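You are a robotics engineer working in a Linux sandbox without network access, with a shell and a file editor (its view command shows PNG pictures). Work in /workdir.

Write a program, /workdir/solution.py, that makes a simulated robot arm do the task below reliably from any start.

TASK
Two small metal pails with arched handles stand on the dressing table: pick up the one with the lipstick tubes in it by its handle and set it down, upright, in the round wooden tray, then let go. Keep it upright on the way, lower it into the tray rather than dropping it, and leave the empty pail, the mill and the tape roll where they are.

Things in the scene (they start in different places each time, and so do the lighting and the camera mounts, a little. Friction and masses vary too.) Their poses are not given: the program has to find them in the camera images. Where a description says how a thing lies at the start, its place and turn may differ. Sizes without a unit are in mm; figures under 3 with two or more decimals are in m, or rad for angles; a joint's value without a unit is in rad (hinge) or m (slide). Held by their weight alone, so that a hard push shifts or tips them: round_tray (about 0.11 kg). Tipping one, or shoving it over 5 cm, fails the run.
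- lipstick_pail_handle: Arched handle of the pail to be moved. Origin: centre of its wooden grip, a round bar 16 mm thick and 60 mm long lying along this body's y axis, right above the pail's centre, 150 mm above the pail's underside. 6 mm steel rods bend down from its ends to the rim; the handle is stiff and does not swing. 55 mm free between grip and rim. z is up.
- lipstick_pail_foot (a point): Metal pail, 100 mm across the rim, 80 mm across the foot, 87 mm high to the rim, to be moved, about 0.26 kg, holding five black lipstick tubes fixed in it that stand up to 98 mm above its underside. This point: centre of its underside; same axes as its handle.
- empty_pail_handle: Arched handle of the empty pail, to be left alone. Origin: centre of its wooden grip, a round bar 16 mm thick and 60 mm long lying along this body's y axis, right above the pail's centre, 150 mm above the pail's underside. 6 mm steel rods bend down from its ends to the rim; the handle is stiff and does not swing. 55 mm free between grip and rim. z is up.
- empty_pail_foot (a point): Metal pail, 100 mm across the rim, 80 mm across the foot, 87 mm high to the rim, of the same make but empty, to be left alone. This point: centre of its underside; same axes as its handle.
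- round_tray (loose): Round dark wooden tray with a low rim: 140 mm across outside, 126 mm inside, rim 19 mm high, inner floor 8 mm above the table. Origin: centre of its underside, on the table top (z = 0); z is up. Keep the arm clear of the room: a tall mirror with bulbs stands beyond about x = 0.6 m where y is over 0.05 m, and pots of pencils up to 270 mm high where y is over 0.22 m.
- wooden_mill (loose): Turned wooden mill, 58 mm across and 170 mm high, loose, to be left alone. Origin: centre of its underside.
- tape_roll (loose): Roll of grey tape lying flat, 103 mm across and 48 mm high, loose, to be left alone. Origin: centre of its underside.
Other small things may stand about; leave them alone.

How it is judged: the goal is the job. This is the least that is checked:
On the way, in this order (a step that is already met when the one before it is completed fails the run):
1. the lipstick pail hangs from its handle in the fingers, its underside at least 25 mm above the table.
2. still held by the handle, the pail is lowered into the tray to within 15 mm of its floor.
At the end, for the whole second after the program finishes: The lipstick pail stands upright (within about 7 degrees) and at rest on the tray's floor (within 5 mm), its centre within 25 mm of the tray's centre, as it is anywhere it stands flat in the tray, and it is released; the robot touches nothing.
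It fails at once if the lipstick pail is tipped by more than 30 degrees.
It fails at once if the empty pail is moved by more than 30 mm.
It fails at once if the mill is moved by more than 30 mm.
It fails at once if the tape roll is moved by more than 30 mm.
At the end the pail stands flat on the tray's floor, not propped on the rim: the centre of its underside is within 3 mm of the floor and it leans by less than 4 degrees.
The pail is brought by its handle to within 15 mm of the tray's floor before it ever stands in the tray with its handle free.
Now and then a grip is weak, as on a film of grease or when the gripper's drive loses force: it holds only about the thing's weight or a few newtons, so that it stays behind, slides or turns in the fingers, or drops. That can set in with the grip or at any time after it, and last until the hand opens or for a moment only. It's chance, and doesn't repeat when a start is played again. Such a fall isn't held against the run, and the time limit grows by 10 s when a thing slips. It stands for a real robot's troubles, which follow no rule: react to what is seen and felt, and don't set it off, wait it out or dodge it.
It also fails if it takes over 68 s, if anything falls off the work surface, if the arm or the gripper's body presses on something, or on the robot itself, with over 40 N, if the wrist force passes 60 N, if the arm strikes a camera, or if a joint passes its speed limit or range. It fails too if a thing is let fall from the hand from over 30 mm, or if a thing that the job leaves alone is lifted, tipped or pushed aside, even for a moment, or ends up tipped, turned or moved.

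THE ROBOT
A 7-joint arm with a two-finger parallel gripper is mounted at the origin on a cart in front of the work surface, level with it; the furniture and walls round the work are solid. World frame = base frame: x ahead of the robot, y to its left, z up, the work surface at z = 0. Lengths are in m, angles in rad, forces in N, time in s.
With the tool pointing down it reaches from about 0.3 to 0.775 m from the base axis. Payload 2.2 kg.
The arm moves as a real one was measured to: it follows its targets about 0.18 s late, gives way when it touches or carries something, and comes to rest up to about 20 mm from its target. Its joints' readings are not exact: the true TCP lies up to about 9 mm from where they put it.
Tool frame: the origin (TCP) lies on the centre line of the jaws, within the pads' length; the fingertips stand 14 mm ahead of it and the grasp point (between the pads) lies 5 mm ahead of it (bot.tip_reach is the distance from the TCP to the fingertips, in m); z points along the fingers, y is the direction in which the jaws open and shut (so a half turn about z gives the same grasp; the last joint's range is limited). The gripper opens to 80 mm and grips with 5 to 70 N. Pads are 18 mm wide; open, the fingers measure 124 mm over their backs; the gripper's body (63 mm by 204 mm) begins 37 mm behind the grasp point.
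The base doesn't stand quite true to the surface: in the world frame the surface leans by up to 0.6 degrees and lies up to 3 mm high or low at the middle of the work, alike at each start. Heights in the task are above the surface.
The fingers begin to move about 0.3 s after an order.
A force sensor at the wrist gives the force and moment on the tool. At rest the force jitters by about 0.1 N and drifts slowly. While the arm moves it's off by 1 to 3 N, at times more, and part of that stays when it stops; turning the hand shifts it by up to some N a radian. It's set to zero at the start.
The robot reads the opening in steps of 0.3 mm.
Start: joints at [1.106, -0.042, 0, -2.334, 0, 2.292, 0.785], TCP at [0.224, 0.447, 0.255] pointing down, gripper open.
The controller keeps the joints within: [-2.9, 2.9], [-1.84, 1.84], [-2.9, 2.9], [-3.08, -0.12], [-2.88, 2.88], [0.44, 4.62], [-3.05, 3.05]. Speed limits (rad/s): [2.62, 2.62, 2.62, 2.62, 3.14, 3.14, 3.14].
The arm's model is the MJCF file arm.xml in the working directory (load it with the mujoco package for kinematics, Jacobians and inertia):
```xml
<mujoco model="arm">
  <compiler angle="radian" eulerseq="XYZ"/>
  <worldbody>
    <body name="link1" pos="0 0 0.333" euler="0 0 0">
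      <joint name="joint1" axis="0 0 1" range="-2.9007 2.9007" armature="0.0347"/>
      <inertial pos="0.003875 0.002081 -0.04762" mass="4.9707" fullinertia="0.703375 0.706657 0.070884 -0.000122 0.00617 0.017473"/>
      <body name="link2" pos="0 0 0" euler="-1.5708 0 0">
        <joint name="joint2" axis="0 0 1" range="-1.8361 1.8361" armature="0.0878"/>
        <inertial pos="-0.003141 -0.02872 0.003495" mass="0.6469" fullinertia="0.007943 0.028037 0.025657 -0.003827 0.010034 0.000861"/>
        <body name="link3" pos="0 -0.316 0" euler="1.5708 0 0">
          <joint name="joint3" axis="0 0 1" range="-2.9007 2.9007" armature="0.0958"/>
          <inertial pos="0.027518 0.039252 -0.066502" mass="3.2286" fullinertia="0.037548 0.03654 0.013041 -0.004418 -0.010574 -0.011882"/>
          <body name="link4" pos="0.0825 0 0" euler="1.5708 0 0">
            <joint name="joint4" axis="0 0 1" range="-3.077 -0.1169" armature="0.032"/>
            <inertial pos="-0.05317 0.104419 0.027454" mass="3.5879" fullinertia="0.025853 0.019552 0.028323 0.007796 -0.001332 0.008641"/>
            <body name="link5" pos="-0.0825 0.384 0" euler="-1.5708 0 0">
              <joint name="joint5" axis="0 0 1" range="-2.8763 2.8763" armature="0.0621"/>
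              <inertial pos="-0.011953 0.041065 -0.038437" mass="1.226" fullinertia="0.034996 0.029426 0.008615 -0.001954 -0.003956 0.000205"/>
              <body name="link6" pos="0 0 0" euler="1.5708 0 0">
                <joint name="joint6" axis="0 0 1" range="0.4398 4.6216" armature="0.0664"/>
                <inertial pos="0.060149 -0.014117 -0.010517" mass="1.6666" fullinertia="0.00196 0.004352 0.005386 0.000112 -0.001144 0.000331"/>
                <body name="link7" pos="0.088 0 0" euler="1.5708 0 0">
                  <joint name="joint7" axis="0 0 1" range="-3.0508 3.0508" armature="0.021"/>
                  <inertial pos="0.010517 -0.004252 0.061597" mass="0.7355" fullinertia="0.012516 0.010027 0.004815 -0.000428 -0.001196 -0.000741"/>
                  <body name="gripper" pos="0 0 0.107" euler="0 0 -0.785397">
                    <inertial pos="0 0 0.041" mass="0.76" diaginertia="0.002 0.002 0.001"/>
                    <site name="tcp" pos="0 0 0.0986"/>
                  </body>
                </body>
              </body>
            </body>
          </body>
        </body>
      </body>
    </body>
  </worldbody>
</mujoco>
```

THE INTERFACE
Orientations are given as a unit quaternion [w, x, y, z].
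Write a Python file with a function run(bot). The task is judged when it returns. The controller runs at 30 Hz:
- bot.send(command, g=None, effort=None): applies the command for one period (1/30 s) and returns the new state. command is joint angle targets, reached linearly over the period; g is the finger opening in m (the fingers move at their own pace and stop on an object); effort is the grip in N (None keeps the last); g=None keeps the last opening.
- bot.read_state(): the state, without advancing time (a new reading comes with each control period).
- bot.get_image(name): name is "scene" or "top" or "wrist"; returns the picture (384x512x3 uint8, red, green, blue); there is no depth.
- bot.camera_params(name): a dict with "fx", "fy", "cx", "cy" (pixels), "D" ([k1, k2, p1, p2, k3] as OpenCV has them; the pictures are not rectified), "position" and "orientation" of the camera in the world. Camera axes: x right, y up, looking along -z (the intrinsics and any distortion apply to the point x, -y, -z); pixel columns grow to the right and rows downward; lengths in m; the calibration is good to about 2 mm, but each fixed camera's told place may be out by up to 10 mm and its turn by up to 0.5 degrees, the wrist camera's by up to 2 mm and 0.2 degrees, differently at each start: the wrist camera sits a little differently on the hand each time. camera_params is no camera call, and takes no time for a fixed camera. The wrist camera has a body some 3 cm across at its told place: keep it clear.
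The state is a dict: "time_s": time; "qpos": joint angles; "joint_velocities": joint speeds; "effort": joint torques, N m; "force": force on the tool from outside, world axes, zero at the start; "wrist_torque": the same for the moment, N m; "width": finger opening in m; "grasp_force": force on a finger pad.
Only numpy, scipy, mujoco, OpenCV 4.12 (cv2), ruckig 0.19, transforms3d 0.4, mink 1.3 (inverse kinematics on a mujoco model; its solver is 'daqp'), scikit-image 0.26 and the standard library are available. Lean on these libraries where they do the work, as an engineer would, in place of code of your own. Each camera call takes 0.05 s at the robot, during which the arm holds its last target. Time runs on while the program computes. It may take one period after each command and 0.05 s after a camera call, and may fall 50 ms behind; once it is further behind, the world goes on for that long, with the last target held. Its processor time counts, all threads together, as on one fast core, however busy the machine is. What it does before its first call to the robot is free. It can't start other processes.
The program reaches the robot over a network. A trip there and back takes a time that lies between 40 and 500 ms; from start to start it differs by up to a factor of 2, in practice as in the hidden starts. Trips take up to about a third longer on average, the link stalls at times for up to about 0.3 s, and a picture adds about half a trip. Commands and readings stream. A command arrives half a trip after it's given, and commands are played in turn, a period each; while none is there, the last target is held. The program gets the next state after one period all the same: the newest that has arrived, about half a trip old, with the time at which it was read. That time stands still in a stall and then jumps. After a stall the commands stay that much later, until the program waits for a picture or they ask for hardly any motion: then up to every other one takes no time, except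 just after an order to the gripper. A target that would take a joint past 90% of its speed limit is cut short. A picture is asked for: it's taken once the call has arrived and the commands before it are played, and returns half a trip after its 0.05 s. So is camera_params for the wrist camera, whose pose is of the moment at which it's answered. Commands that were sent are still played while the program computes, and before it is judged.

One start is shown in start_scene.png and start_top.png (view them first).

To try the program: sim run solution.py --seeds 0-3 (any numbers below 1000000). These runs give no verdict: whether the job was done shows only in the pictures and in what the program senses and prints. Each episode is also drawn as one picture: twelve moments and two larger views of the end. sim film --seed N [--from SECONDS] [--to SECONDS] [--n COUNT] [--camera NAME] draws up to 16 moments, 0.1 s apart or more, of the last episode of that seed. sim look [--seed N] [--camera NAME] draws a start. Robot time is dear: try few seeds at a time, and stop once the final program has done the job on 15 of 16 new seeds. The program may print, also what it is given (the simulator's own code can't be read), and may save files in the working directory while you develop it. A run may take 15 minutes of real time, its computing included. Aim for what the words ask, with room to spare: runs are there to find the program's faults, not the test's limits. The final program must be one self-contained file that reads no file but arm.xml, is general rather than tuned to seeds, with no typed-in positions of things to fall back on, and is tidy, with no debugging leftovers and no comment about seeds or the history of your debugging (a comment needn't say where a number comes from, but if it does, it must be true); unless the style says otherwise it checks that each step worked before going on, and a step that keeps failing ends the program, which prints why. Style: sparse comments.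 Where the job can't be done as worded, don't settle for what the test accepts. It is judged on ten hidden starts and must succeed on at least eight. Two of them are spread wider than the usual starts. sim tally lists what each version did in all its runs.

View /workdir/start_scene.png

View /workdir/start_top.png

```bash
cd /workdir; ls -la; sim --help; nproc; python -V
```

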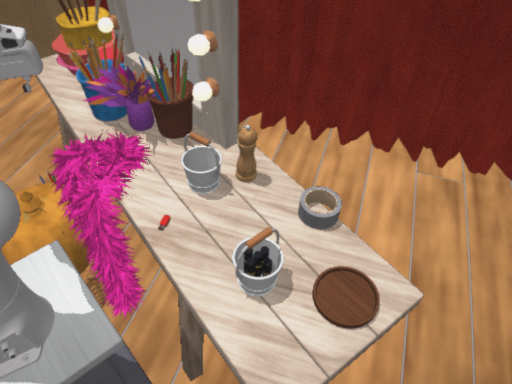

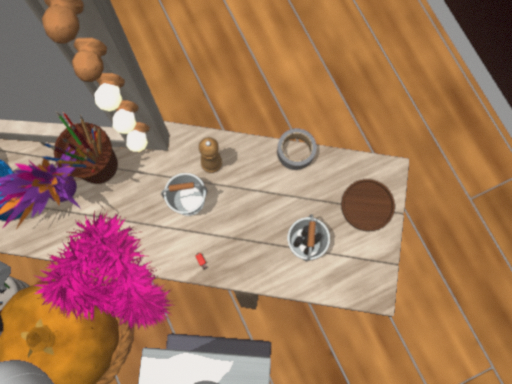

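```text
total 624
drwxr-xr-x  3 agent agent   4096 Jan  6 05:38 .
drwxr-xr-x 23 root  root    4096 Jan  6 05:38 ..
-rw-r--r--  1 agent agent   2541 Jan  1  1970 arm.xml
drwxr-xr-x  2 agent agent   4096 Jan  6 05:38 pics
-rw-r--r--  1 agent agent 324460 Jan  1  1970 start_scene.png
-rw-r--r--  1 agent agent 294070 Jan  1  1970 start_top.png
usage: sim [-h] {run,look,film,tally} ...

positional arguments:
  {run,look,film,tally}

options:
  -h, --help            show this help message and exit
4
Python 3.13.15
```

```bash
cd /workdir; for c in run look film tally; do sim $c --help; done; ls pics; for s in 1 2 3; do sim look --seed $s; done; ls pics
```

```text
usage: sim run [-h] [--seeds SEEDS] [--film] program

positional arguments:
  program

options:
  -h, --help     show this help message and exit
  --seeds SEEDS
  --film
usage: sim look [-h] [--seed SEED] [--camera CAMERA]

options:
  -h, --help       show this help message and exit
  --seed SEED
  --camera CAMERA
usage: sim film [-h] [--seed SEED] [--from START] [--to STOP] [--n N]
                [--camera CAMERA]

options:
  -h, --help       show this help message and exit
  --seed SEED
  --from START
  --to STOP
  --n N
  --camera CAMERA
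usage: sim tally [-h] [program]

positional arguments:
  program

options:
  -h, --help  show this help message and exit
picture: /workdir/pics/look_1.png
picture: /workdir/pics/look_2.png
picture: /workdir/pics/look_3.png
look_1.png
look_2.png
look_3.png
```

View /workdir/pics/look_1.png

```bash
cd /workdir; for s in 1 2 3 4 5 6 7 8 9 10 11 12; do sim look --seed $s --camera top; done; ls pics; python -c "
import cv2,glob
for f in glob.glob('pics/*'): print(f,cv2.imread(f).shape)"
```

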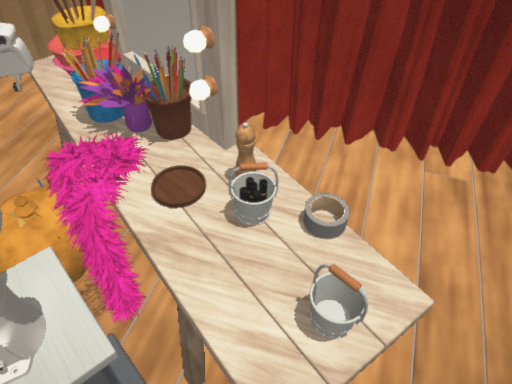

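```text
picture: /workdir/pics/look_4.png
picture: /workdir/pics/look_5.png
picture: /workdir/pics/look_6.png
picture: /workdir/pics/look_7.png
picture: /workdir/pics/look_8.png
picture: /workdir/pics/look_9.png
picture: /workdir/pics/look_10.png
picture: /workdir/pics/look_11.png
picture: /workdir/pics/look_12.png
picture: /workdir/pics/look_13.png
picture: /workdir/pics/look_14.png
picture: /workdir/pics/look_15.png
look_1.png
look_10.png
look_11.png
look_12.png
look_13.png
look_14.png
look_15.png
look_2.png
look_3.png
look_4.png
look_5.png
look_6.png
look_7.png
look_8.png
look_9.png
pics/look_12.png (384, 512, 3)
pics/look_5.png (384, 512, 3)
pics/look_10.png (384, 512, 3)
pics/look_8.png (384, 512, 3)
pics/look_9.png (384, 512, 3)
pics/look_4.png (384, 512, 3)
pics/look_3.png (384, 512, 3)
pics/look_6.png (384, 512, 3)
pics/look_7.png (384, 512, 3)
pics/look_14.png (384, 512, 3)
pics/look_13.png (384, 512, 3)
pics/look_11.png (384, 512, 3)
pics/look_15.png (384, 512, 3)
pics/look_1.png (384, 512, 3)
pics/look_2.png (384, 512, 3)
```

```bash
cd /workdir; python -c "
import cv2,numpy as np
im=[cv2.imread(f'pics/look_{i}.png')[90:340,90:450] for i in range(4,16)]
im=[cv2.resize(i,None,fx=1.4,fy=1.4,interpolation=cv2.INTER_CUBIC) for i in im]
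cv2.imwrite('m.png',np.vstack([np.hstack(im[i:i+3]) for i in range(0,12,3)]))"; sim look --seed 1 --camera wrist
```

View /workdir/m.png

View /workdir/pics/look_16.png

```text
picture: /workdir/pics/look_16.png
```

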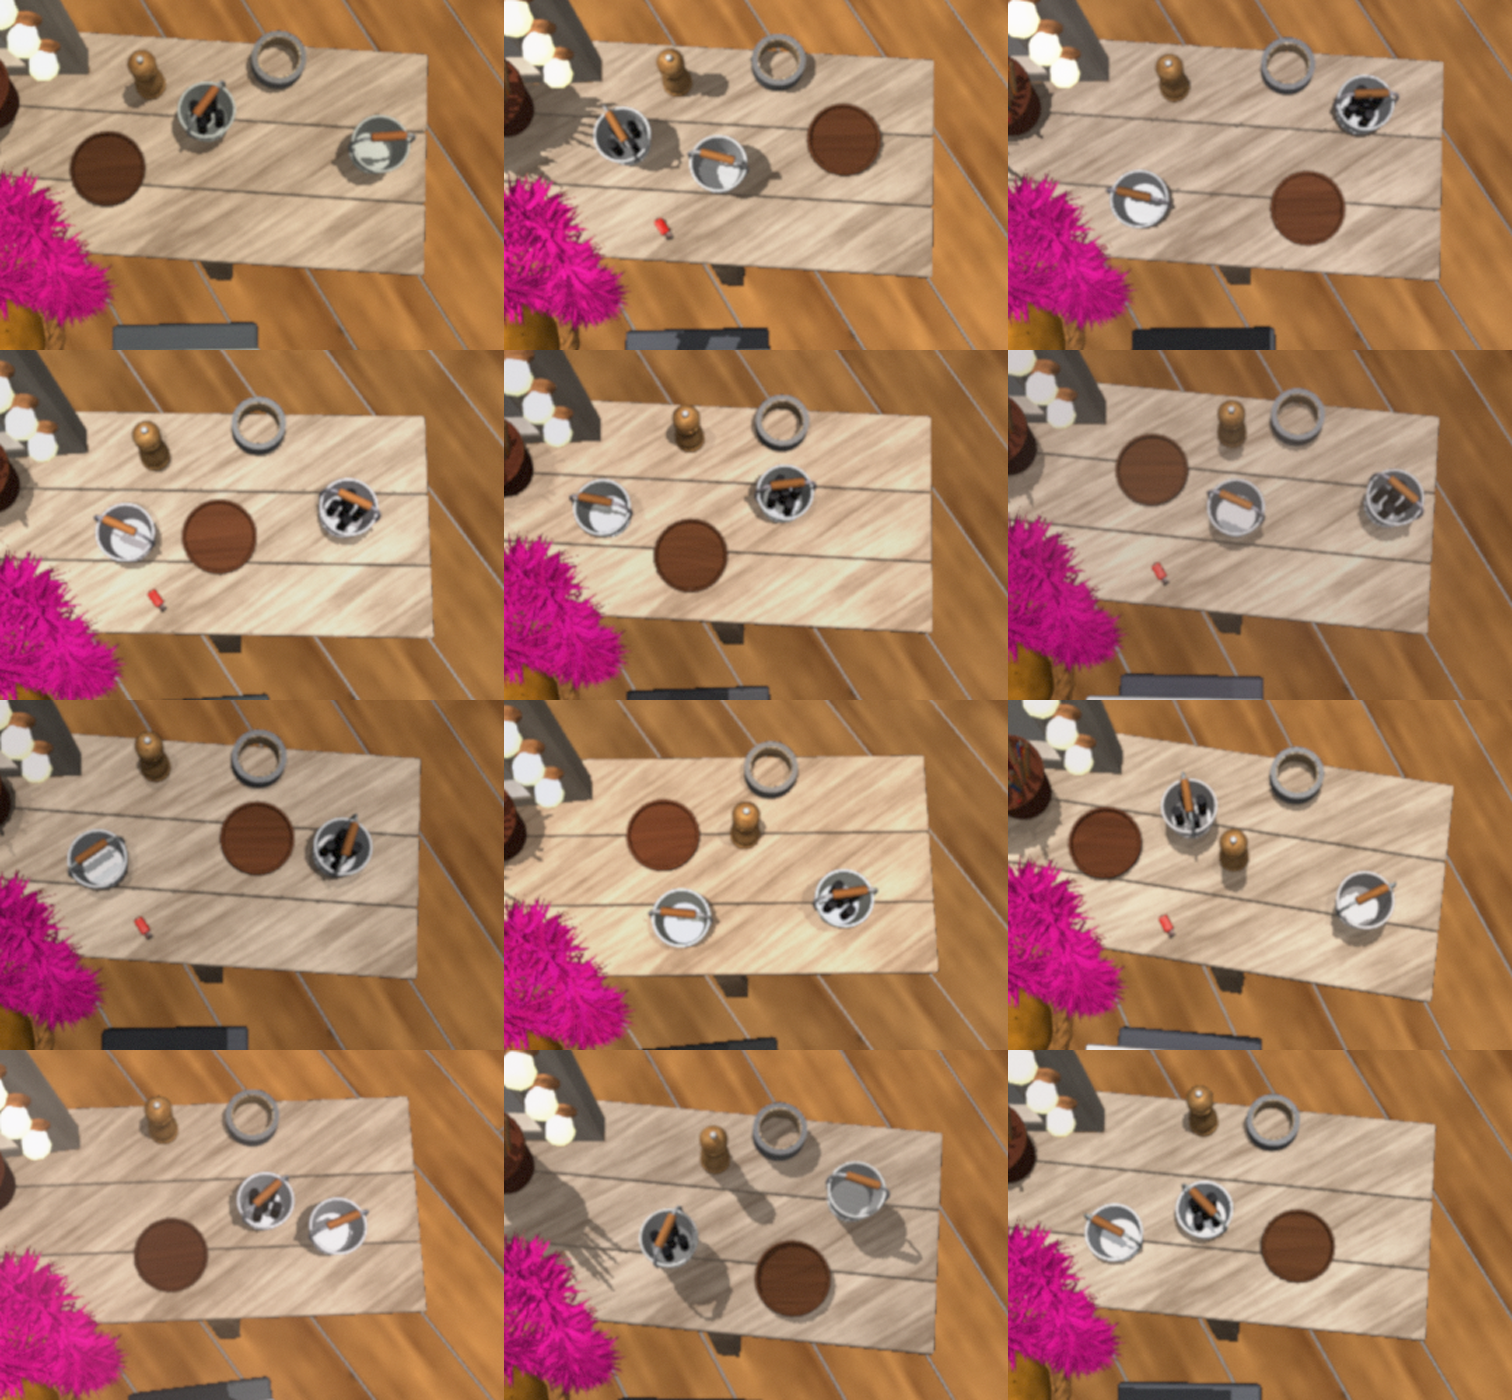

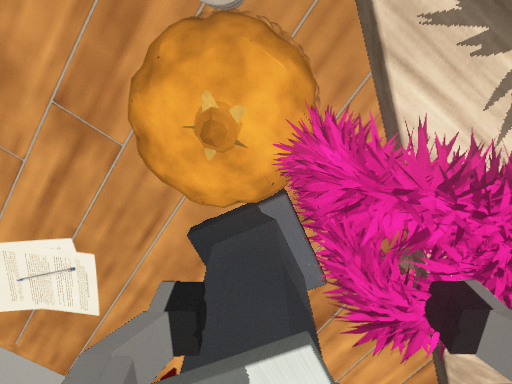

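```bash
cd /workdir; mkdir -p data; cat > probe.py <<'E'
import pickle, time, numpy as np
def run(bot):
    d={}
    s=bot.read_state(); print(s, bot.tip_reach)
    for n in ("scene","top","wrist"):
        d[n]=(bot.get_image(n),bot.camera_params(n)); print(n,d[n][1],bot.read_state()["time_s"])
    d['s']=bot.read_state()
    pickle.dump(d,open(f"data/p{int(time.time()*1000)}.pkl","wb"))
E
sim run probe.py --seeds 1; ls data; cat arm.xml | head -3
```

```text
seed 1: ran (2.27 s)
  peaks (forces smoothed over 0.04 s; joint_speed as a share of its limit): {'wrist_N': 0.04, 'joint_speed': 0.0}
  printed:
    {'time_s': 0.0, 'qpos': array([ 1.10590050e+00, -3.66650704e-02,  1.00520602e-04, -2.33422220e+00,
            6.97294778e-07,  2.29261424e+00,  7.85398518e-01]), 'joint_velocities': array([-5.10770430e-04,  3.94462797e-04,  9.52406449e-04,  8.57191601e-04,
            6.07292085e-04,  8.24791324e-05,  4.27906801e-04]), 'effort': array([  0.15048031, -27.43485144,   0.13095876,  21.23132225,
             0.47768907,   2.4108086 ,   0.0390974 ]), 'force': array([0., 0., 0.]), 'wrist_torque': array([ 0.00225446, -0.00515811,  0.00152608]), 'grasp_force': 0.0, 'width': 0.08064} 0.0136
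    scene {'fx': 391.3278519446788, 'fy': 391.3278519446788, 'cx': 247.89728245995173, 'cy': 190.3770210238752, 'D': array([-0.06531636,  0.        ,  0.        ,  0.        ,  0.        ]), 'position': array([ 0.15515541, -0.53134693,  0.72139822]), 'orientation': array([ 0.8695519 ,  0.34922586, -0.13213914, -0.3232028 ])} 0.1917
    top {'fx': 539.9332892600861, 'fy': 539.9332892600861, 'cx': 252.0213544086935, 'cy': 191.95670234359622, 'D': array([0.02761584, 0.        , 0.        , 0.        , 0.        ]), 'position': array([ 0.2544268 , -0.07815057,  1.39204999]), 'orientation': array([-0.69767054, -0.06181666,  0.06935686,  0.71036902])} 0.45
    wrist {'fx': 310.3418669651596, 'fy': 310.3418669651596, 'cx': 254.54056279019073, 'cy': 189.46791642985417, 'D': array([-0.02080038,  0.        ,  0.        ,  0.        ,  0.        ]), 'position': array([0.23621982, 0.52271494, 0.33062858]), 'orientation': array([ 0.95820187, -0.16937817,  0.04000387, -0.22706808])} 0.8917
1 run
p1799213964485.pkl
<mujoco model="arm">
  <compiler angle="radian" eulerseq="XYZ"/>
  <worldbody>
```

```bash
cd /workdir; cat > a.py <<'E'
import pickle,glob,numpy as np,mujoco,cv2
from scipy.spatial.transform import Rotation as R
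np.set_printoptions(precision=4,suppress=True)
d=pickle.load(open(glob.glob('data/p*.pkl')[0],'rb'))
m=mujoco.MjModel.from_xml_path('arm.xml');D=mujoco.MjData(m);D.qpos[:]=d['s']['qpos'];mujoco.mj_forward(m,D)
p=D.site_xpos[0];Rt=D.site_xmat[0].reshape(3,3);print(p,Rt)
c=d['wrist'][1];Rc=R.from_quat(c['orientation'],scalar_first=True).as_matrix()@np.diag([1,-1,-1])
print(Rt.T@(c['position']-p));print(Rt.T@Rc)
# rectified table
out=[]
for n in('top','scene'):
    im,c=d[n];Rc=R.from_quat(c['orientation'],scalar_first=True).as_matrix()@np.diag([1,-1,-1])
    xs=np.arange(.85,.15,-.001);ys=np.arange(.5,-.6,-.001)
    X,Y=np.meshgrid(xs,ys,indexing='ij');P=np.stack([X,Y,0*X],-1).reshape(-1,3)
    q=(P-c['position'])@Rc;u=q[:,:2]/q[:,2:];u*=1+c['D'][0]*(u**2).sum(1,keepdims=True);u=u*c['fx']+[c['cx'],c['cy']]
    u=u.reshape(*X.shape,2).astype('f4');o=cv2.remap(im[...,::-1].copy(),u[...,0],u[...,1],cv2.INTER_CUBIC)
    for i in range(50,700,100):cv2.line(o,(0,i),(1100,i),(0,255,0));cv2.putText(o,f'{.85-i/1000:.1f}',(0,i),0,.5,(0,255,0))
    for i in range(0,1100,100):cv2.line(o,(i,0),(i,700),(0,255,0));cv2.putText(o,f'{.5-i/1000:.1f}',(i,15),0,.5,(0,255,0))
    out.append(o)
cv2.imwrite('m.png',np.vstack(out))
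E
python a.py
```

View /workdir/m.png

```text
[0.2239 0.4466 0.2523] [[ 0.4482  0.8939 -0.0022]
 [ 0.8939 -0.4482 -0.0044]
 [-0.0049 -0.     -1.    ]]
[ 0.0731 -0.0231 -0.0787]
[[-0.0005 -0.9411 -0.3381]
 [ 1.     -0.0006  0.0001]
 [-0.0003 -0.3381  0.9411]]
```

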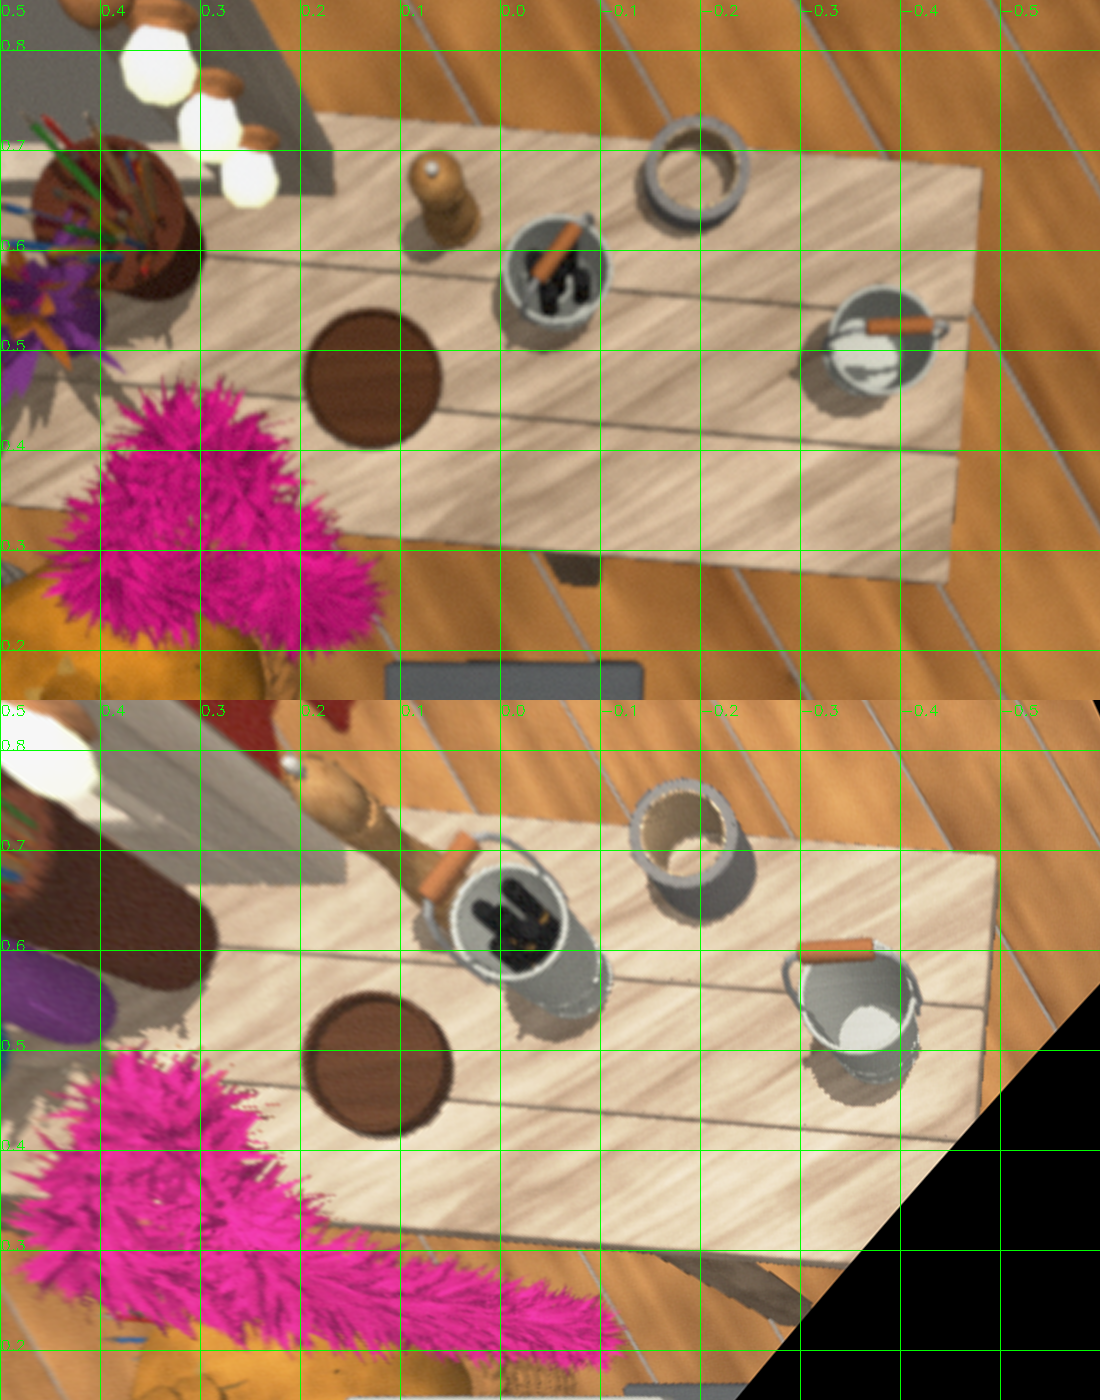

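```bash
cd /workdir; mkdir -p tops; for s in $(seq 1 60); do f=$(sim look --seed $s --camera top | awk '{print $2}'); mv $f tops/$s.png; done
cat > a.py <<'E'
import cv2,numpy as np
o=[]
for s in (1,6,7,8,11,12):
    im=cv2.imread(f'tops/{s}.png')[90:340,90:450];f=np.log(cv2.GaussianBlur(im.astype('f4'),(0,0),.8)+4)
    w=f[...,2]-f[...,0];t=np.median(w[70:170,60:280]);print(s,t,np.median(im[70:170,60:280].reshape(-1,3),0))
    v=cv2.applyColorMap(np.clip((w-t)*200+100,0,255).astype('u1'),cv2.COLORMAP_JET)
    o.append(np.hstack([im,v]))
cv2.imwrite('m.png',np.vstack([np.hstack(o[i:i+2]) for i in (0,2,4)]))
im=[cv2.imread(f'tops/{i}.png')[90:340,90:450] for i in range(13,43)]
cv2.imwrite('m2.png',np.vstack([np.hstack(im[i:i+5]) for i in range(0,30,5)]))
E
python a.py
```

View /workdir/m.png

View /workdir/m2.png

```text
1 0.33077645 [133. 161. 188.]
6 0.24847698 [143. 162. 185.]
7 0.26944518 [133. 154. 176.]
8 0.34758258 [152. 185. 218.]
11 0.2659197 [133. 152. 175.]
12 0.25629067 [153. 175. 198.]
```

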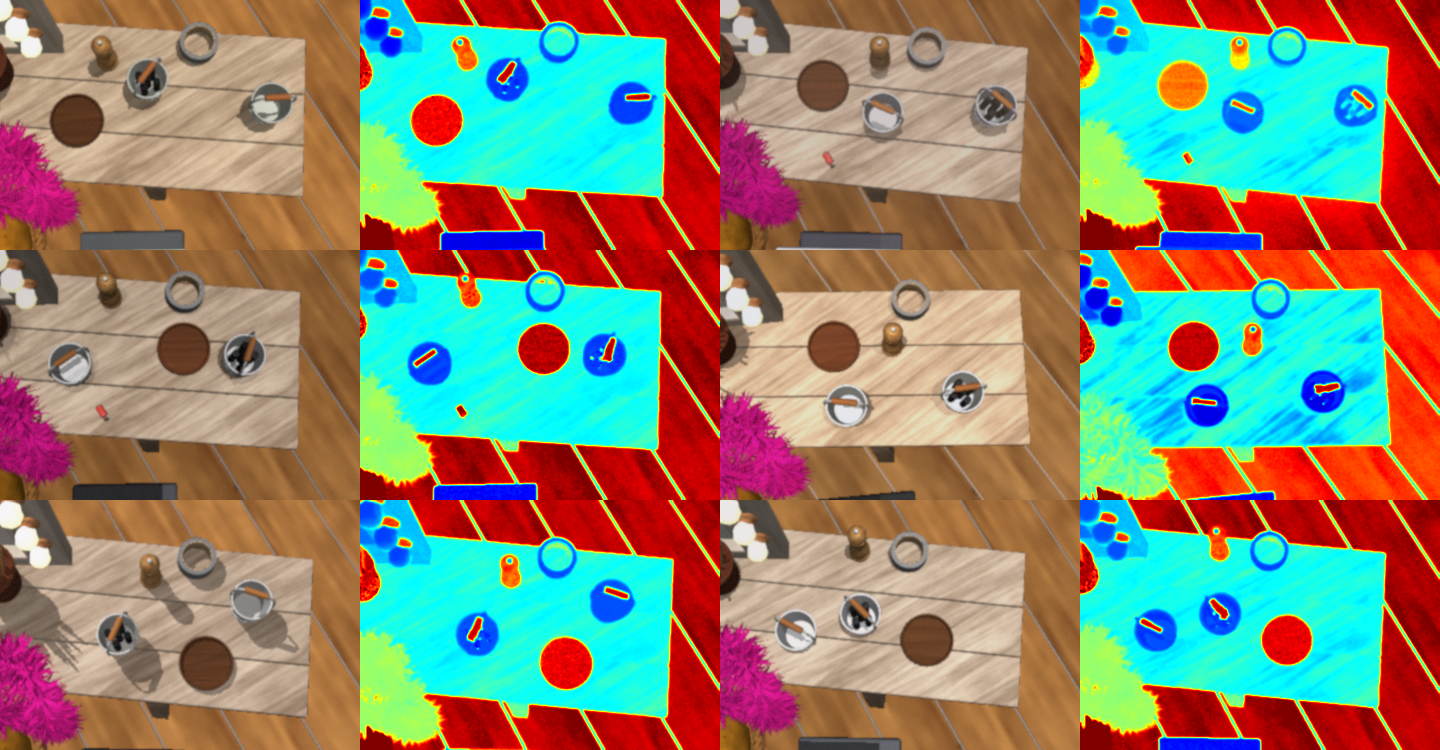

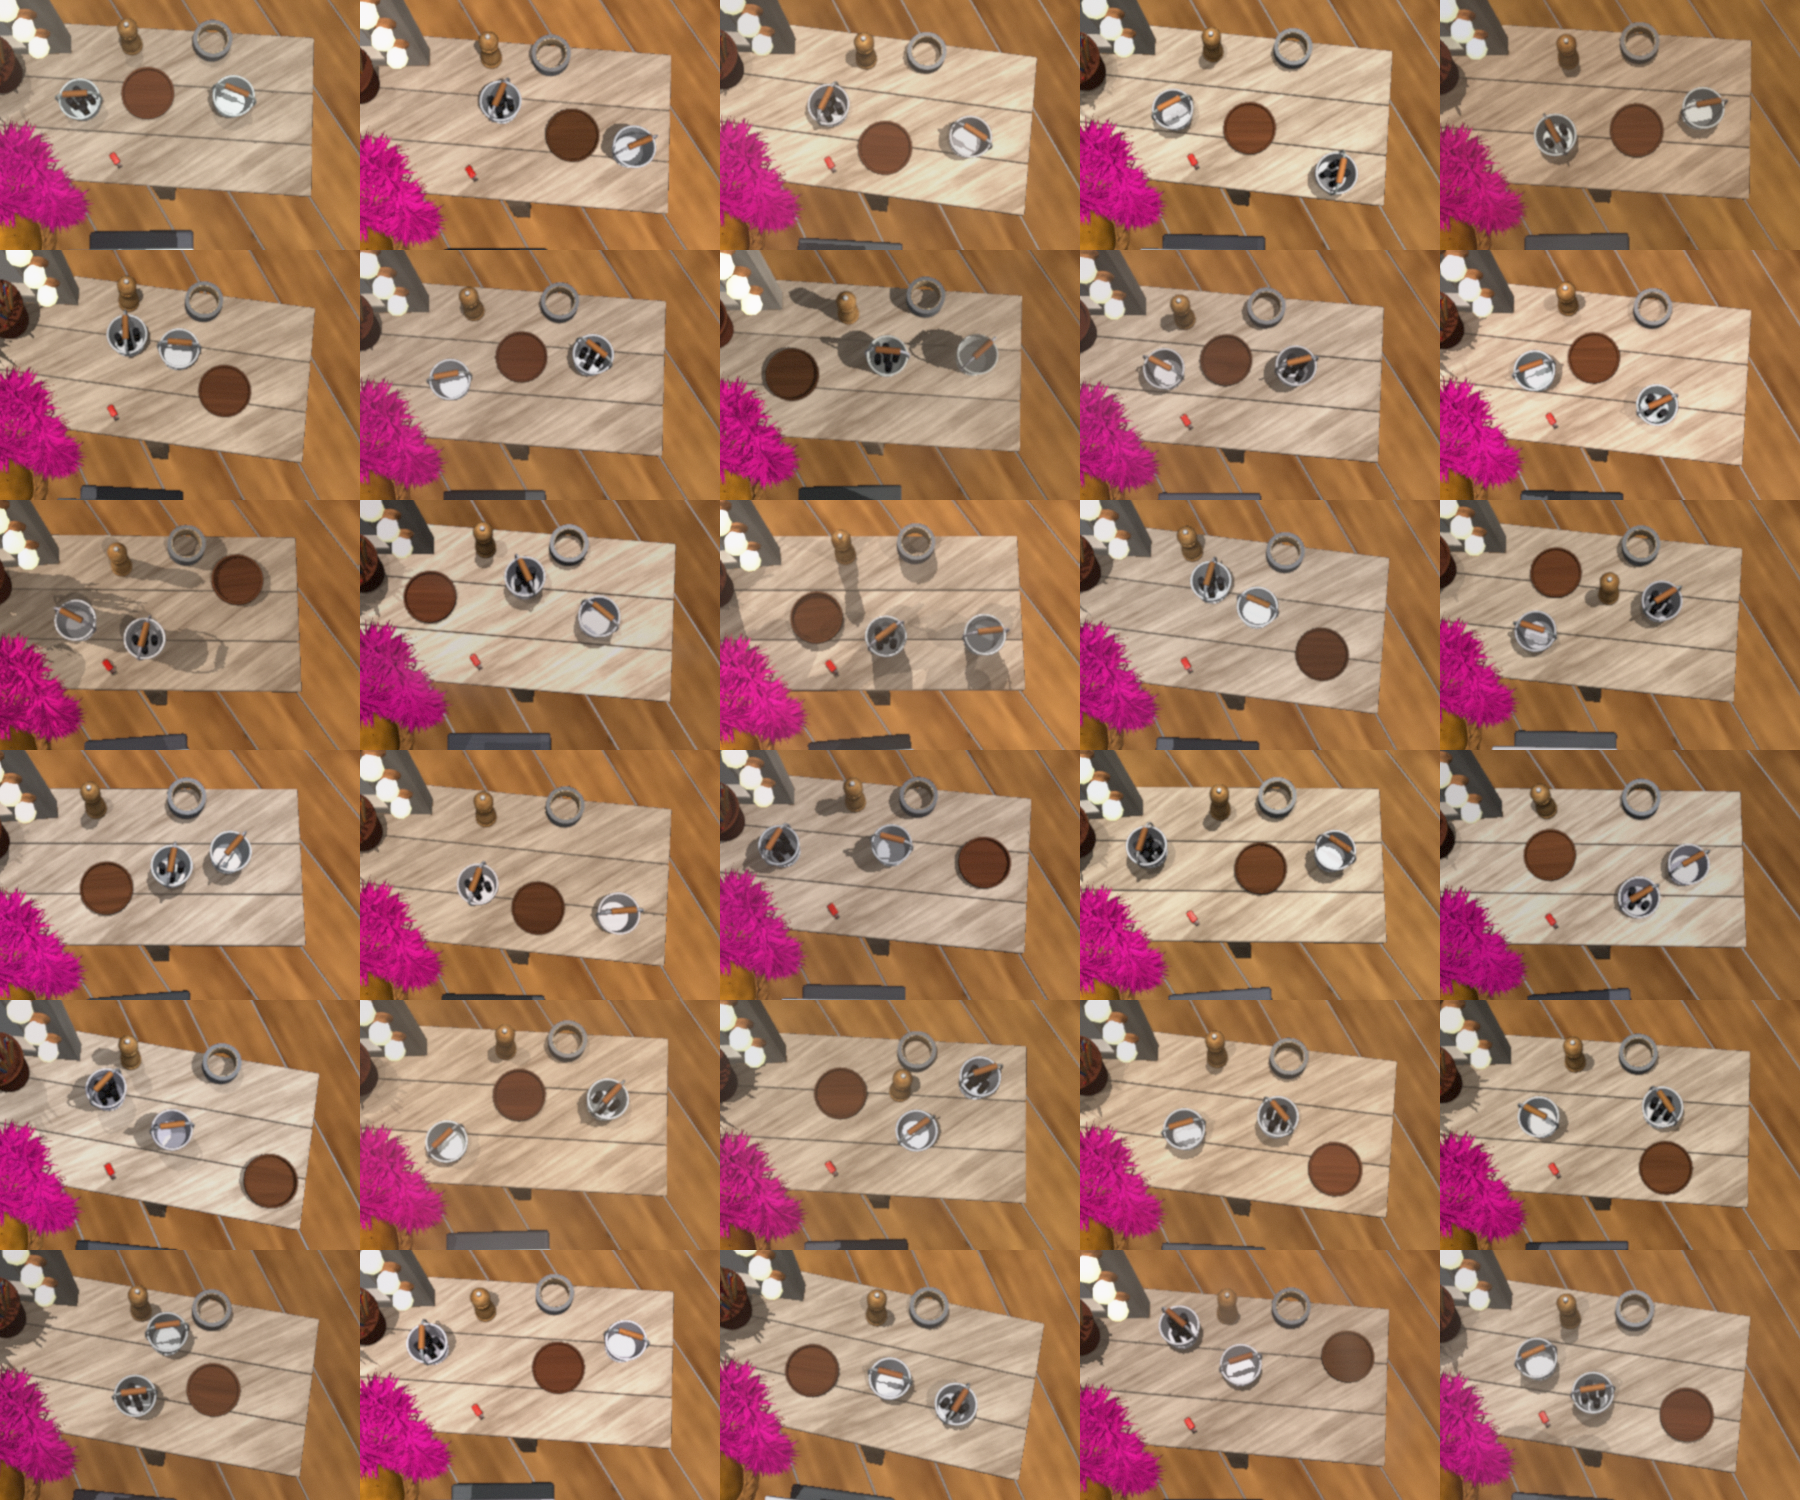

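```bash
cd /workdir; cat > p1.py <<'E'
"""Carry the lipstick pail by its handle into the round tray."""
from collections import deque

import cv2
import mink
import mujoco
import numpy as np
from ruckig import InputParameter, Ruckig, Trajectory
from scipy import ndimage
from scipy.optimize import least_squares
from scipy.spatial.transform import Rotation
from skimage.graph import route_through_array

cv2.setNumThreads(1)

DT = 1 / 30
UP = np.array([0.0, 0.0, 1.0])

GRIP_Z, GRIP_R, GRIP_HALF = 0.150, 0.008, 0.030
RIM_Z, RIM_R = 0.087, 0.050
TRAY_R, TRAY_RIM_Z, TRAY_FLOOR_Z = 0.070, 0.019, 0.008

CELL = 0.002
GRID_X = np.arange(0.20, 0.80, CELL)
GRID_Y = np.arange(-0.56, 0.34, CELL)
GRID = np.stack(np.meshgrid(GRID_X, GRID_Y, indexing="ij"), -1)


class Failure(Exception):
    pass


def heading(angle):
    return np.array([np.cos(angle), np.sin(angle), 0.0])


def wrap(angle, period=2 * np.pi):
    return (angle + period / 2) % period - period / 2


# ---------------------------------------------------------------- vision

def camera_pose(params):
    """Position and rotation of a camera, in OpenCV's axes."""
    rot = Rotation.from_quat(params["orientation"], scalar_first=True).as_matrix()
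    return np.asarray(params["position"]), rot @ np.diag([1.0, -1.0, -1.0])


class View:
    """A picture with its calibration."""

    def __init__(self, image, params, pose=None):
        self.pos, self.rot = pose or camera_pose(params)
        k = np.array([[params["fx"], 0, params["cx"]], [0, params["fy"], params["cy"]], [0, 0, 1]])
        self.k = k
        self.rgb = cv2.undistort(image, k, np.asarray(params["D"], float)).astype(np.float32)
        smooth = cv2.GaussianBlur(self.rgb, (0, 0), 0.7) + 4
        self.light = smooth.mean(2)
        # Red over blue tells wood from table from metal, in sun or shade.
        self.warmth = np.log(smooth[..., 0] / smooth[..., 2])

    def project(self, points):
        p = (points - self.pos) @ self.rot @ self.k.T
        return p[..., :2] / np.maximum(p[..., 2:], 1e-3)

    def sample(self, channel, points):
        uv = self.project(points).astype(np.float32)
        return cv2.remap(channel, uv[..., 0], uv[..., 1], cv2.INTER_LINEAR, borderValue=np.nan)

    def plan(self, channel, z, grid=GRID):
        """The channel as seen on the level plane at height z."""
        return self.sample(channel, np.dstack([grid, np.full(grid.shape[:2], z)]))


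def kernel_axes():
    return np.mgrid[-46:47, -46:47] * CELL


def mean_over(values, mask):
    return cv2.filter2D(values, -1, (mask / mask.sum()).astype(np.float32))


def ring_mean(values, inner, outer):
    r = np.hypot(*kernel_axes())
    return mean_over(values, (r >= inner) & (r <= outer))


def ramp(values, low, high):
    return np.nan_to_num(np.clip((values - low) / (high - low), 0, 1))


def peak(score):
    return np.unravel_index(np.argmax(score), score.shape)


def table_warmth(view):
    ahead = GRID[(GRID_X > 0.33) & (GRID_X < 0.66)][:, (GRID_Y > -0.42) & (GRID_Y < 0.2)]
    return float(np.nanmedian(view.plan(view.warmth, 0.0, ahead)))


def tray_score(view, table, grid):
    wood = ramp(view.plan(view.warmth, TRAY_RIM_Z, grid) - table, 0.08, 0.25)
    return ring_mean(wood, 0, TRAY_R - 0.003) - ring_mean(wood, TRAY_R + 0.004, TRAY_R + 0.014)


def pail_score(view, table, grid):
    """For each cell: how like a pail it is (grey disc under a wooden bar), and the bar's angle."""
    grey = ramp(view.plan(view.warmth, RIM_Z, grid) - table, -0.06, -0.15)
    disc = ring_mean(grey, 0, RIM_R) - 0.7 * ring_mean(grey, RIM_R + 0.008, RIM_R + 0.02)
    wood = ramp(view.plan(view.warmth, GRIP_Z, grid) - table, 0.0, 0.3)
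    x, y = kernel_axes()[:, 22:-22, 22:-22]
    angles = np.arange(0, np.pi, np.pi / 18)
    bars = []
    for a in angles:
        along, across = np.abs(x * np.cos(a) + y * np.sin(a)), np.abs(y * np.cos(a) - x * np.sin(a))
        bar = (along <= GRIP_HALF) & (across <= GRIP_R)
        beside = (along <= GRIP_HALF + 0.008) & (across <= GRIP_R + 0.01) & ~bar
        bars.append(cv2.filter2D(wood, -1, (bar / bar.sum() - beside / beside.sum()).astype(np.float32)))
    return np.sqrt(np.clip(disc, 0, 1) * np.clip(np.max(bars, 0), 0, 1)), angles[np.argmax(bars, 0)]


def dark_share(view, table_light, xy):
    """Share of a pail's mouth that is filled by black things."""
    mouth = xy + kernel_axes().transpose(1, 2, 0)[26:-26, 26:-26]
    light = view.plan(view.light, RIM_Z - 0.01, mouth)[np.linalg.norm(mouth - xy, axis=2) < 0.038]
    return float(np.nanmean(ramp(light / table_light, 0.6, 0.15)))


def survey(view):
    """Rough places of the tray and both pails, and a map of what else is in the way."""
    table = table_warmth(view)
    in_room = (GRID[..., 1] < 0.26) & (GRID[..., 0] > 0.24)
    score = tray_score(view, table, GRID) * in_room
    if score.max() < 0.5:
        raise Failure("no tray in the overhead picture")
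    tray = GRID[peak(score)]
    ts = score.max()

    score, angle = pail_score(view, table, GRID)
    score *= in_room
    off_table = np.nan_to_num(np.abs(view.plan(view.warmth, 0.0) - table), nan=1) > 0.13
    table_light = np.median(view.plan(view.light, 0.0)[~off_table])
    pails = []
    for _ in range(2):
        cell = peak(score)
        if score[cell] > 0.3:
            pails.append((dark_share(view, table_light, GRID[cell]), GRID[cell], angle[cell], score[cell]))
        score[np.linalg.norm(GRID - GRID[cell], axis=2) < 0.09] = 0
    pails.sort(key=lambda p: -p[0])
    return tray, ts, pails, score.max(), off_table
E
cat > a.py <<'E'
from p1 import *
import pickle,glob,time
c=pickle.load(open(glob.glob('data/p*.pkl')[0],'rb'))['top'][1]
for s in range(1,61):
    t=time.time();v=View(cv2.imread(f'tops/{s}.png')[...,::-1].copy(),c);tray,ts,p,rest,off=survey(v)
    print(s,tray.round(2),'%.2f'%ts,[('%.2f'%a,b.round(2).tolist(),'%.2f'%d) for a,b,_,d in p],'%.2f'%rest,'%.2f'%(time.time()-t))
E
python a.py
```

```text
1 [0.47 0.13] 1.00 [('0.38', [0.56, -0.06], '0.80'), ('0.06', [0.5, -0.36], '0.80')] 0.42 0.26
2 [ 0.52 -0.3 ] 1.00 [('0.34', [0.52, 0.1], '0.83'), ('0.03', [0.47, -0.07], '0.83')] 0.39 0.24
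3 [ 0.39 -0.22] 0.99 [('0.42', [0.57, -0.32], '0.78'), ('0.01', [0.41, 0.08], '0.79')] 0.40 0.23
4 [ 0.43 -0.08] 1.00 [('0.37', [0.47, -0.31], '0.81'), ('0.05', [0.44, 0.09], '0.79')] 0.38 0.24
5 [ 0.4  -0.02] 0.98 [('0.44', [0.5, -0.19], '0.80'), ('0.10', [0.48, 0.13], '0.79')] 0.40 0.24
6 [0.56 0.06] 0.98 [('0.23', [0.49, -0.37], '0.72'), ('0.01', [0.48, -0.09], '0.79')] 0.36 0.24
7 [ 0.52 -0.15] 1.00 [('0.43', [0.49, -0.3], '0.78'), ('0.04', [0.48, 0.13], '0.81')] 0.36 0.25
8 [0.53 0.03] 0.99 [('0.25', [0.4, -0.29], '0.80'), ('0.01', [0.37, -0.0], '0.75')] 0.40 0.25
9 [0.52 0.15] 0.99 [('0.32', [0.57, -0.01], '0.80'), ('0.06', [0.4, -0.32], '0.79')] 0.38 0.25
10 [0.4  0.01] 0.96 [('0.14', [0.49, -0.16], '0.81'), ('0.00', [0.44, -0.29], '0.79')] 0.41 0.25
11 [ 0.35 -0.2 ] 1.00 [('0.30', [0.43, 0.02], '0.80'), ('0.00', [0.51, -0.32], '0.82')] 0.39 0.25
12 [ 0.41 -0.21] 0.98 [('0.30', [0.47, -0.04], '0.80'), ('0.01', [0.44, 0.12], '0.80')] 0.39 0.25
13 [ 0.54 -0.06] 1.00 [('0.20', [0.51, 0.11], '0.77'), ('0.00', [0.51, -0.27], '0.79')] 0.37 0.25
14 [ 0.43 -0.22] 1.00 [('0.31', [0.51, -0.04], '0.81'), ('0.03', [0.39, -0.36], '0.80')] 0.41 0.25
15 [ 0.4 -0.1] 0.99 [('0.21', [0.5, 0.04], '0.75'), ('0.03', [0.41, -0.31], '0.74')] 0.34 0.25
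16 [ 0.45 -0.11] 0.99 [('0.35', [0.33, -0.32], '0.81'), ('0.05', [0.49, 0.08], '0.83')] 0.41 0.25
17 [ 0.44 -0.18] 1.00 [('0.09', [0.42, 0.02], '0.80'), ('0.01', [0.48, -0.34], '0.77')] 0.41 0.25
18 [ 0.41 -0.25] 0.98 [('0.30', [0.55, -0.01], '0.79'), ('0.01', [0.51, -0.14], '0.81')] 0.40 0.25
19 [ 0.5  -0.09] 0.97 [('0.29', [0.49, -0.27], '0.82'), ('0.00', [0.44, 0.08], '0.82')] 0.38 0.25
20 [0.46 0.14] 1.00 [('0.35', [0.49, -0.11], '0.81'), ('0.00', [0.49, -0.33], '0.75')] 0.42 0.25
21 [ 0.49 -0.05] 0.96 [('0.30', [0.47, -0.23], '0.78'), ('0.04', [0.47, 0.1], '0.77')] 0.34 0.25
22 [ 0.5  -0.07] 0.99 [('0.17', [0.37, -0.22], '0.81'), ('0.03', [0.46, 0.07], '0.82')] 0.40 0.25
23 [ 0.57 -0.29] 1.00 [('0.18', [0.41, -0.05], '0.82'), ('0.00', [0.46, 0.12], '0.81')] 0.41 0.25
24 [0.53 0.14] 1.00 [('0.43', [0.56, -0.1], '0.78'), ('0.06', [0.46, -0.28], '0.84')] 0.34 0.25
25 [0.48 0.07] 0.98 [('0.19', [0.42, -0.1], '0.77'), ('0.00', [0.42, -0.34], '0.79')] 0.39 0.26
26 [ 0.38 -0.3 ] 0.97 [('0.24', [0.56, -0.02], '0.78'), ('0.00', [0.49, -0.13], '0.79')] 0.38 0.25
27 [0.59 0.02] 0.99 [('0.39', [0.5, -0.24], '0.82'), ('0.04', [0.43, 0.07], '0.80')] 0.40 0.26
28 [0.42 0.05] 1.00 [('0.21', [0.47, -0.12], '0.84'), ('0.05', [0.5, -0.26], '0.81')] 0.36 0.25
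29 [ 0.37 -0.13] 0.99 [('0.20', [0.42, 0.02], '0.82'), ('0.01', [0.35, -0.32], '0.77')] 0.42 0.26
30 [ 0.48 -0.36] 1.00 [('0.35', [0.52, 0.16], '0.73'), ('0.02', [0.52, -0.12], '0.81')] 0.35 0.25
31 [ 0.47 -0.14] 0.99 [('0.50', [0.52, 0.14], '0.78'), ('0.10', [0.5, -0.32], '0.80')] 0.39 0.26
32 [0.51 0.04] 0.99 [('0.21', [0.39, -0.18], '0.82'), ('0.05', [0.47, -0.3], '0.79')] 0.37 0.26
33 [ 0.31 -0.36] 1.00 [('0.48', [0.54, 0.04], '0.79'), ('0.03', [0.43, -0.12], '0.82')] 0.43 0.26
34 [ 0.53 -0.09] 0.98 [('0.11', [0.51, -0.3], '0.78'), ('0.00', [0.41, 0.09], '0.79')] 0.40 0.26
35 [0.54 0.01] 0.98 [('0.23', [0.56, -0.34], '0.71'), ('0.00', [0.43, -0.18], '0.76')] 0.36 0.27
36 [ 0.34 -0.33] 0.99 [('0.23', [0.47, -0.18], '0.78'), ('0.02', [0.44, 0.05], '0.79')] 0.40 0.27
37 [ 0.34 -0.25] 0.99 [('0.30', [0.49, -0.24], '0.84'), ('0.03', [0.47, 0.06], '0.81')] 0.38 0.26
38 [ 0.41 -0.22] 1.00 [('0.21', [0.4, -0.02], '0.77'), ('0.03', [0.55, -0.11], '0.79')] 0.35 0.26
39 [ 0.47 -0.19] 0.99 [('0.39', [0.53, 0.14], '0.79'), ('0.00', [0.53, -0.35], '0.83')] 0.39 0.26
40 [0.47 0.09] 0.99 [('0.17', [0.37, -0.27], '0.81'), ('0.00', [0.44, -0.11], '0.79')] 0.37 0.25
41 [ 0.5  -0.37] 0.98 [('0.28', [0.57, 0.06], '0.72'), ('0.00', [0.47, -0.09], '0.73')] 0.38 0.26
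42 [ 0.35 -0.31] 0.99 [('0.14', [0.4, -0.07], '0.79'), ('0.01', [0.49, 0.07], '0.79')] 0.34 0.25
43 [ 0.48 -0.06] 1.00 [('0.23', [0.35, -0.23], '0.83'), ('0.02', [0.45, -0.33], '0.81')] 0.41 0.25
44 [ 0.56 -0.36] 1.00 [('0.27', [0.45, -0.1], '0.82'), ('0.03', [0.42, 0.05], '0.83')] 0.41 0.25
45 [ 0.48 -0.04] 0.99 [('0.34', [0.49, 0.14], '0.81'), ('0.00', [0.43, -0.3], '0.81')] 0.41 0.26
46 [ 0.35 -0.37] 0.99 [('0.34', [0.53, -0.16], '0.76'), ('0.01', [0.5, 0.01], '0.81')] 0.39 0.26
47 [0.55 0.14] 1.00 [('0.27', [0.5, -0.14], '0.82'), ('0.00', [0.48, -0.31], '0.83')] 0.40 0.26
48 [ 0.37 -0.16] 0.99 [('0.33', [0.44, -0.29], '0.83'), ('0.04', [0.46, 0.05], '0.80')] 0.41 0.25
49 [ 0.33 -0.33] 0.99 [('0.22', [0.53, 0.09], '0.75'), ('0.01', [0.44, -0.14], '0.81')] 0.35 0.28
50 [ 0.37 -0.34] 1.00 [('0.26', [0.41, -0.15], '0.82'), ('0.02', [0.48, 0.1], '0.79')] 0.40 0.26
51 [ 0.5  -0.15] 1.00 [('0.31', [0.41, 0.08], '0.81'), ('0.05', [0.49, -0.31], '0.82')] 0.40 0.25
52 [ 0.36 -0.37] 1.00 [('0.24', [0.49, -0.06], '0.80'), ('0.00', [0.45, 0.09], '0.82')] 0.40 0.25
53 [ 0.46 -0.09] 0.99 [('0.40', [0.56, 0.12], '0.78'), ('0.00', [0.46, -0.34], '0.80')] 0.39 0.25
54 [ 0.47 -0.25] 0.96 [('0.09', [0.41, -0.12], '0.78'), ('0.00', [0.42, 0.08], '0.77')] 0.36 0.25
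55 [ 0.38 -0.14] 1.00 [('0.38', [0.41, 0.13], '0.82'), ('0.09', [0.47, -0.32], '0.79')] 0.38 0.24
56 [0.55 0.04] 0.99 [('0.42', [0.49, -0.27], '0.81'), ('0.01', [0.48, -0.14], '0.82')] 0.39 0.29
57 [ 0.45 -0.22] 0.99 [('0.33', [0.46, 0.06], '0.81'), ('0.01', [0.38, -0.36], '0.80')] 0.37 0.24
58 [ 0.42 -0.34] 0.98 [('0.08', [0.44, 0.02], '0.80'), ('0.00', [0.51, -0.16], '0.79')] 0.37 0.25
59 [ 0.38 -0.34] 0.99 [('0.15', [0.48, -0.09], '0.78'), ('0.03', [0.42, 0.11], '0.82')] 0.35 0.25
60 [ 0.4  -0.27] 1.00 [('0.21', [0.54, 0.03], '0.74'), ('0.00', [0.46, -0.13], '0.81')] 0.37 0.24
```

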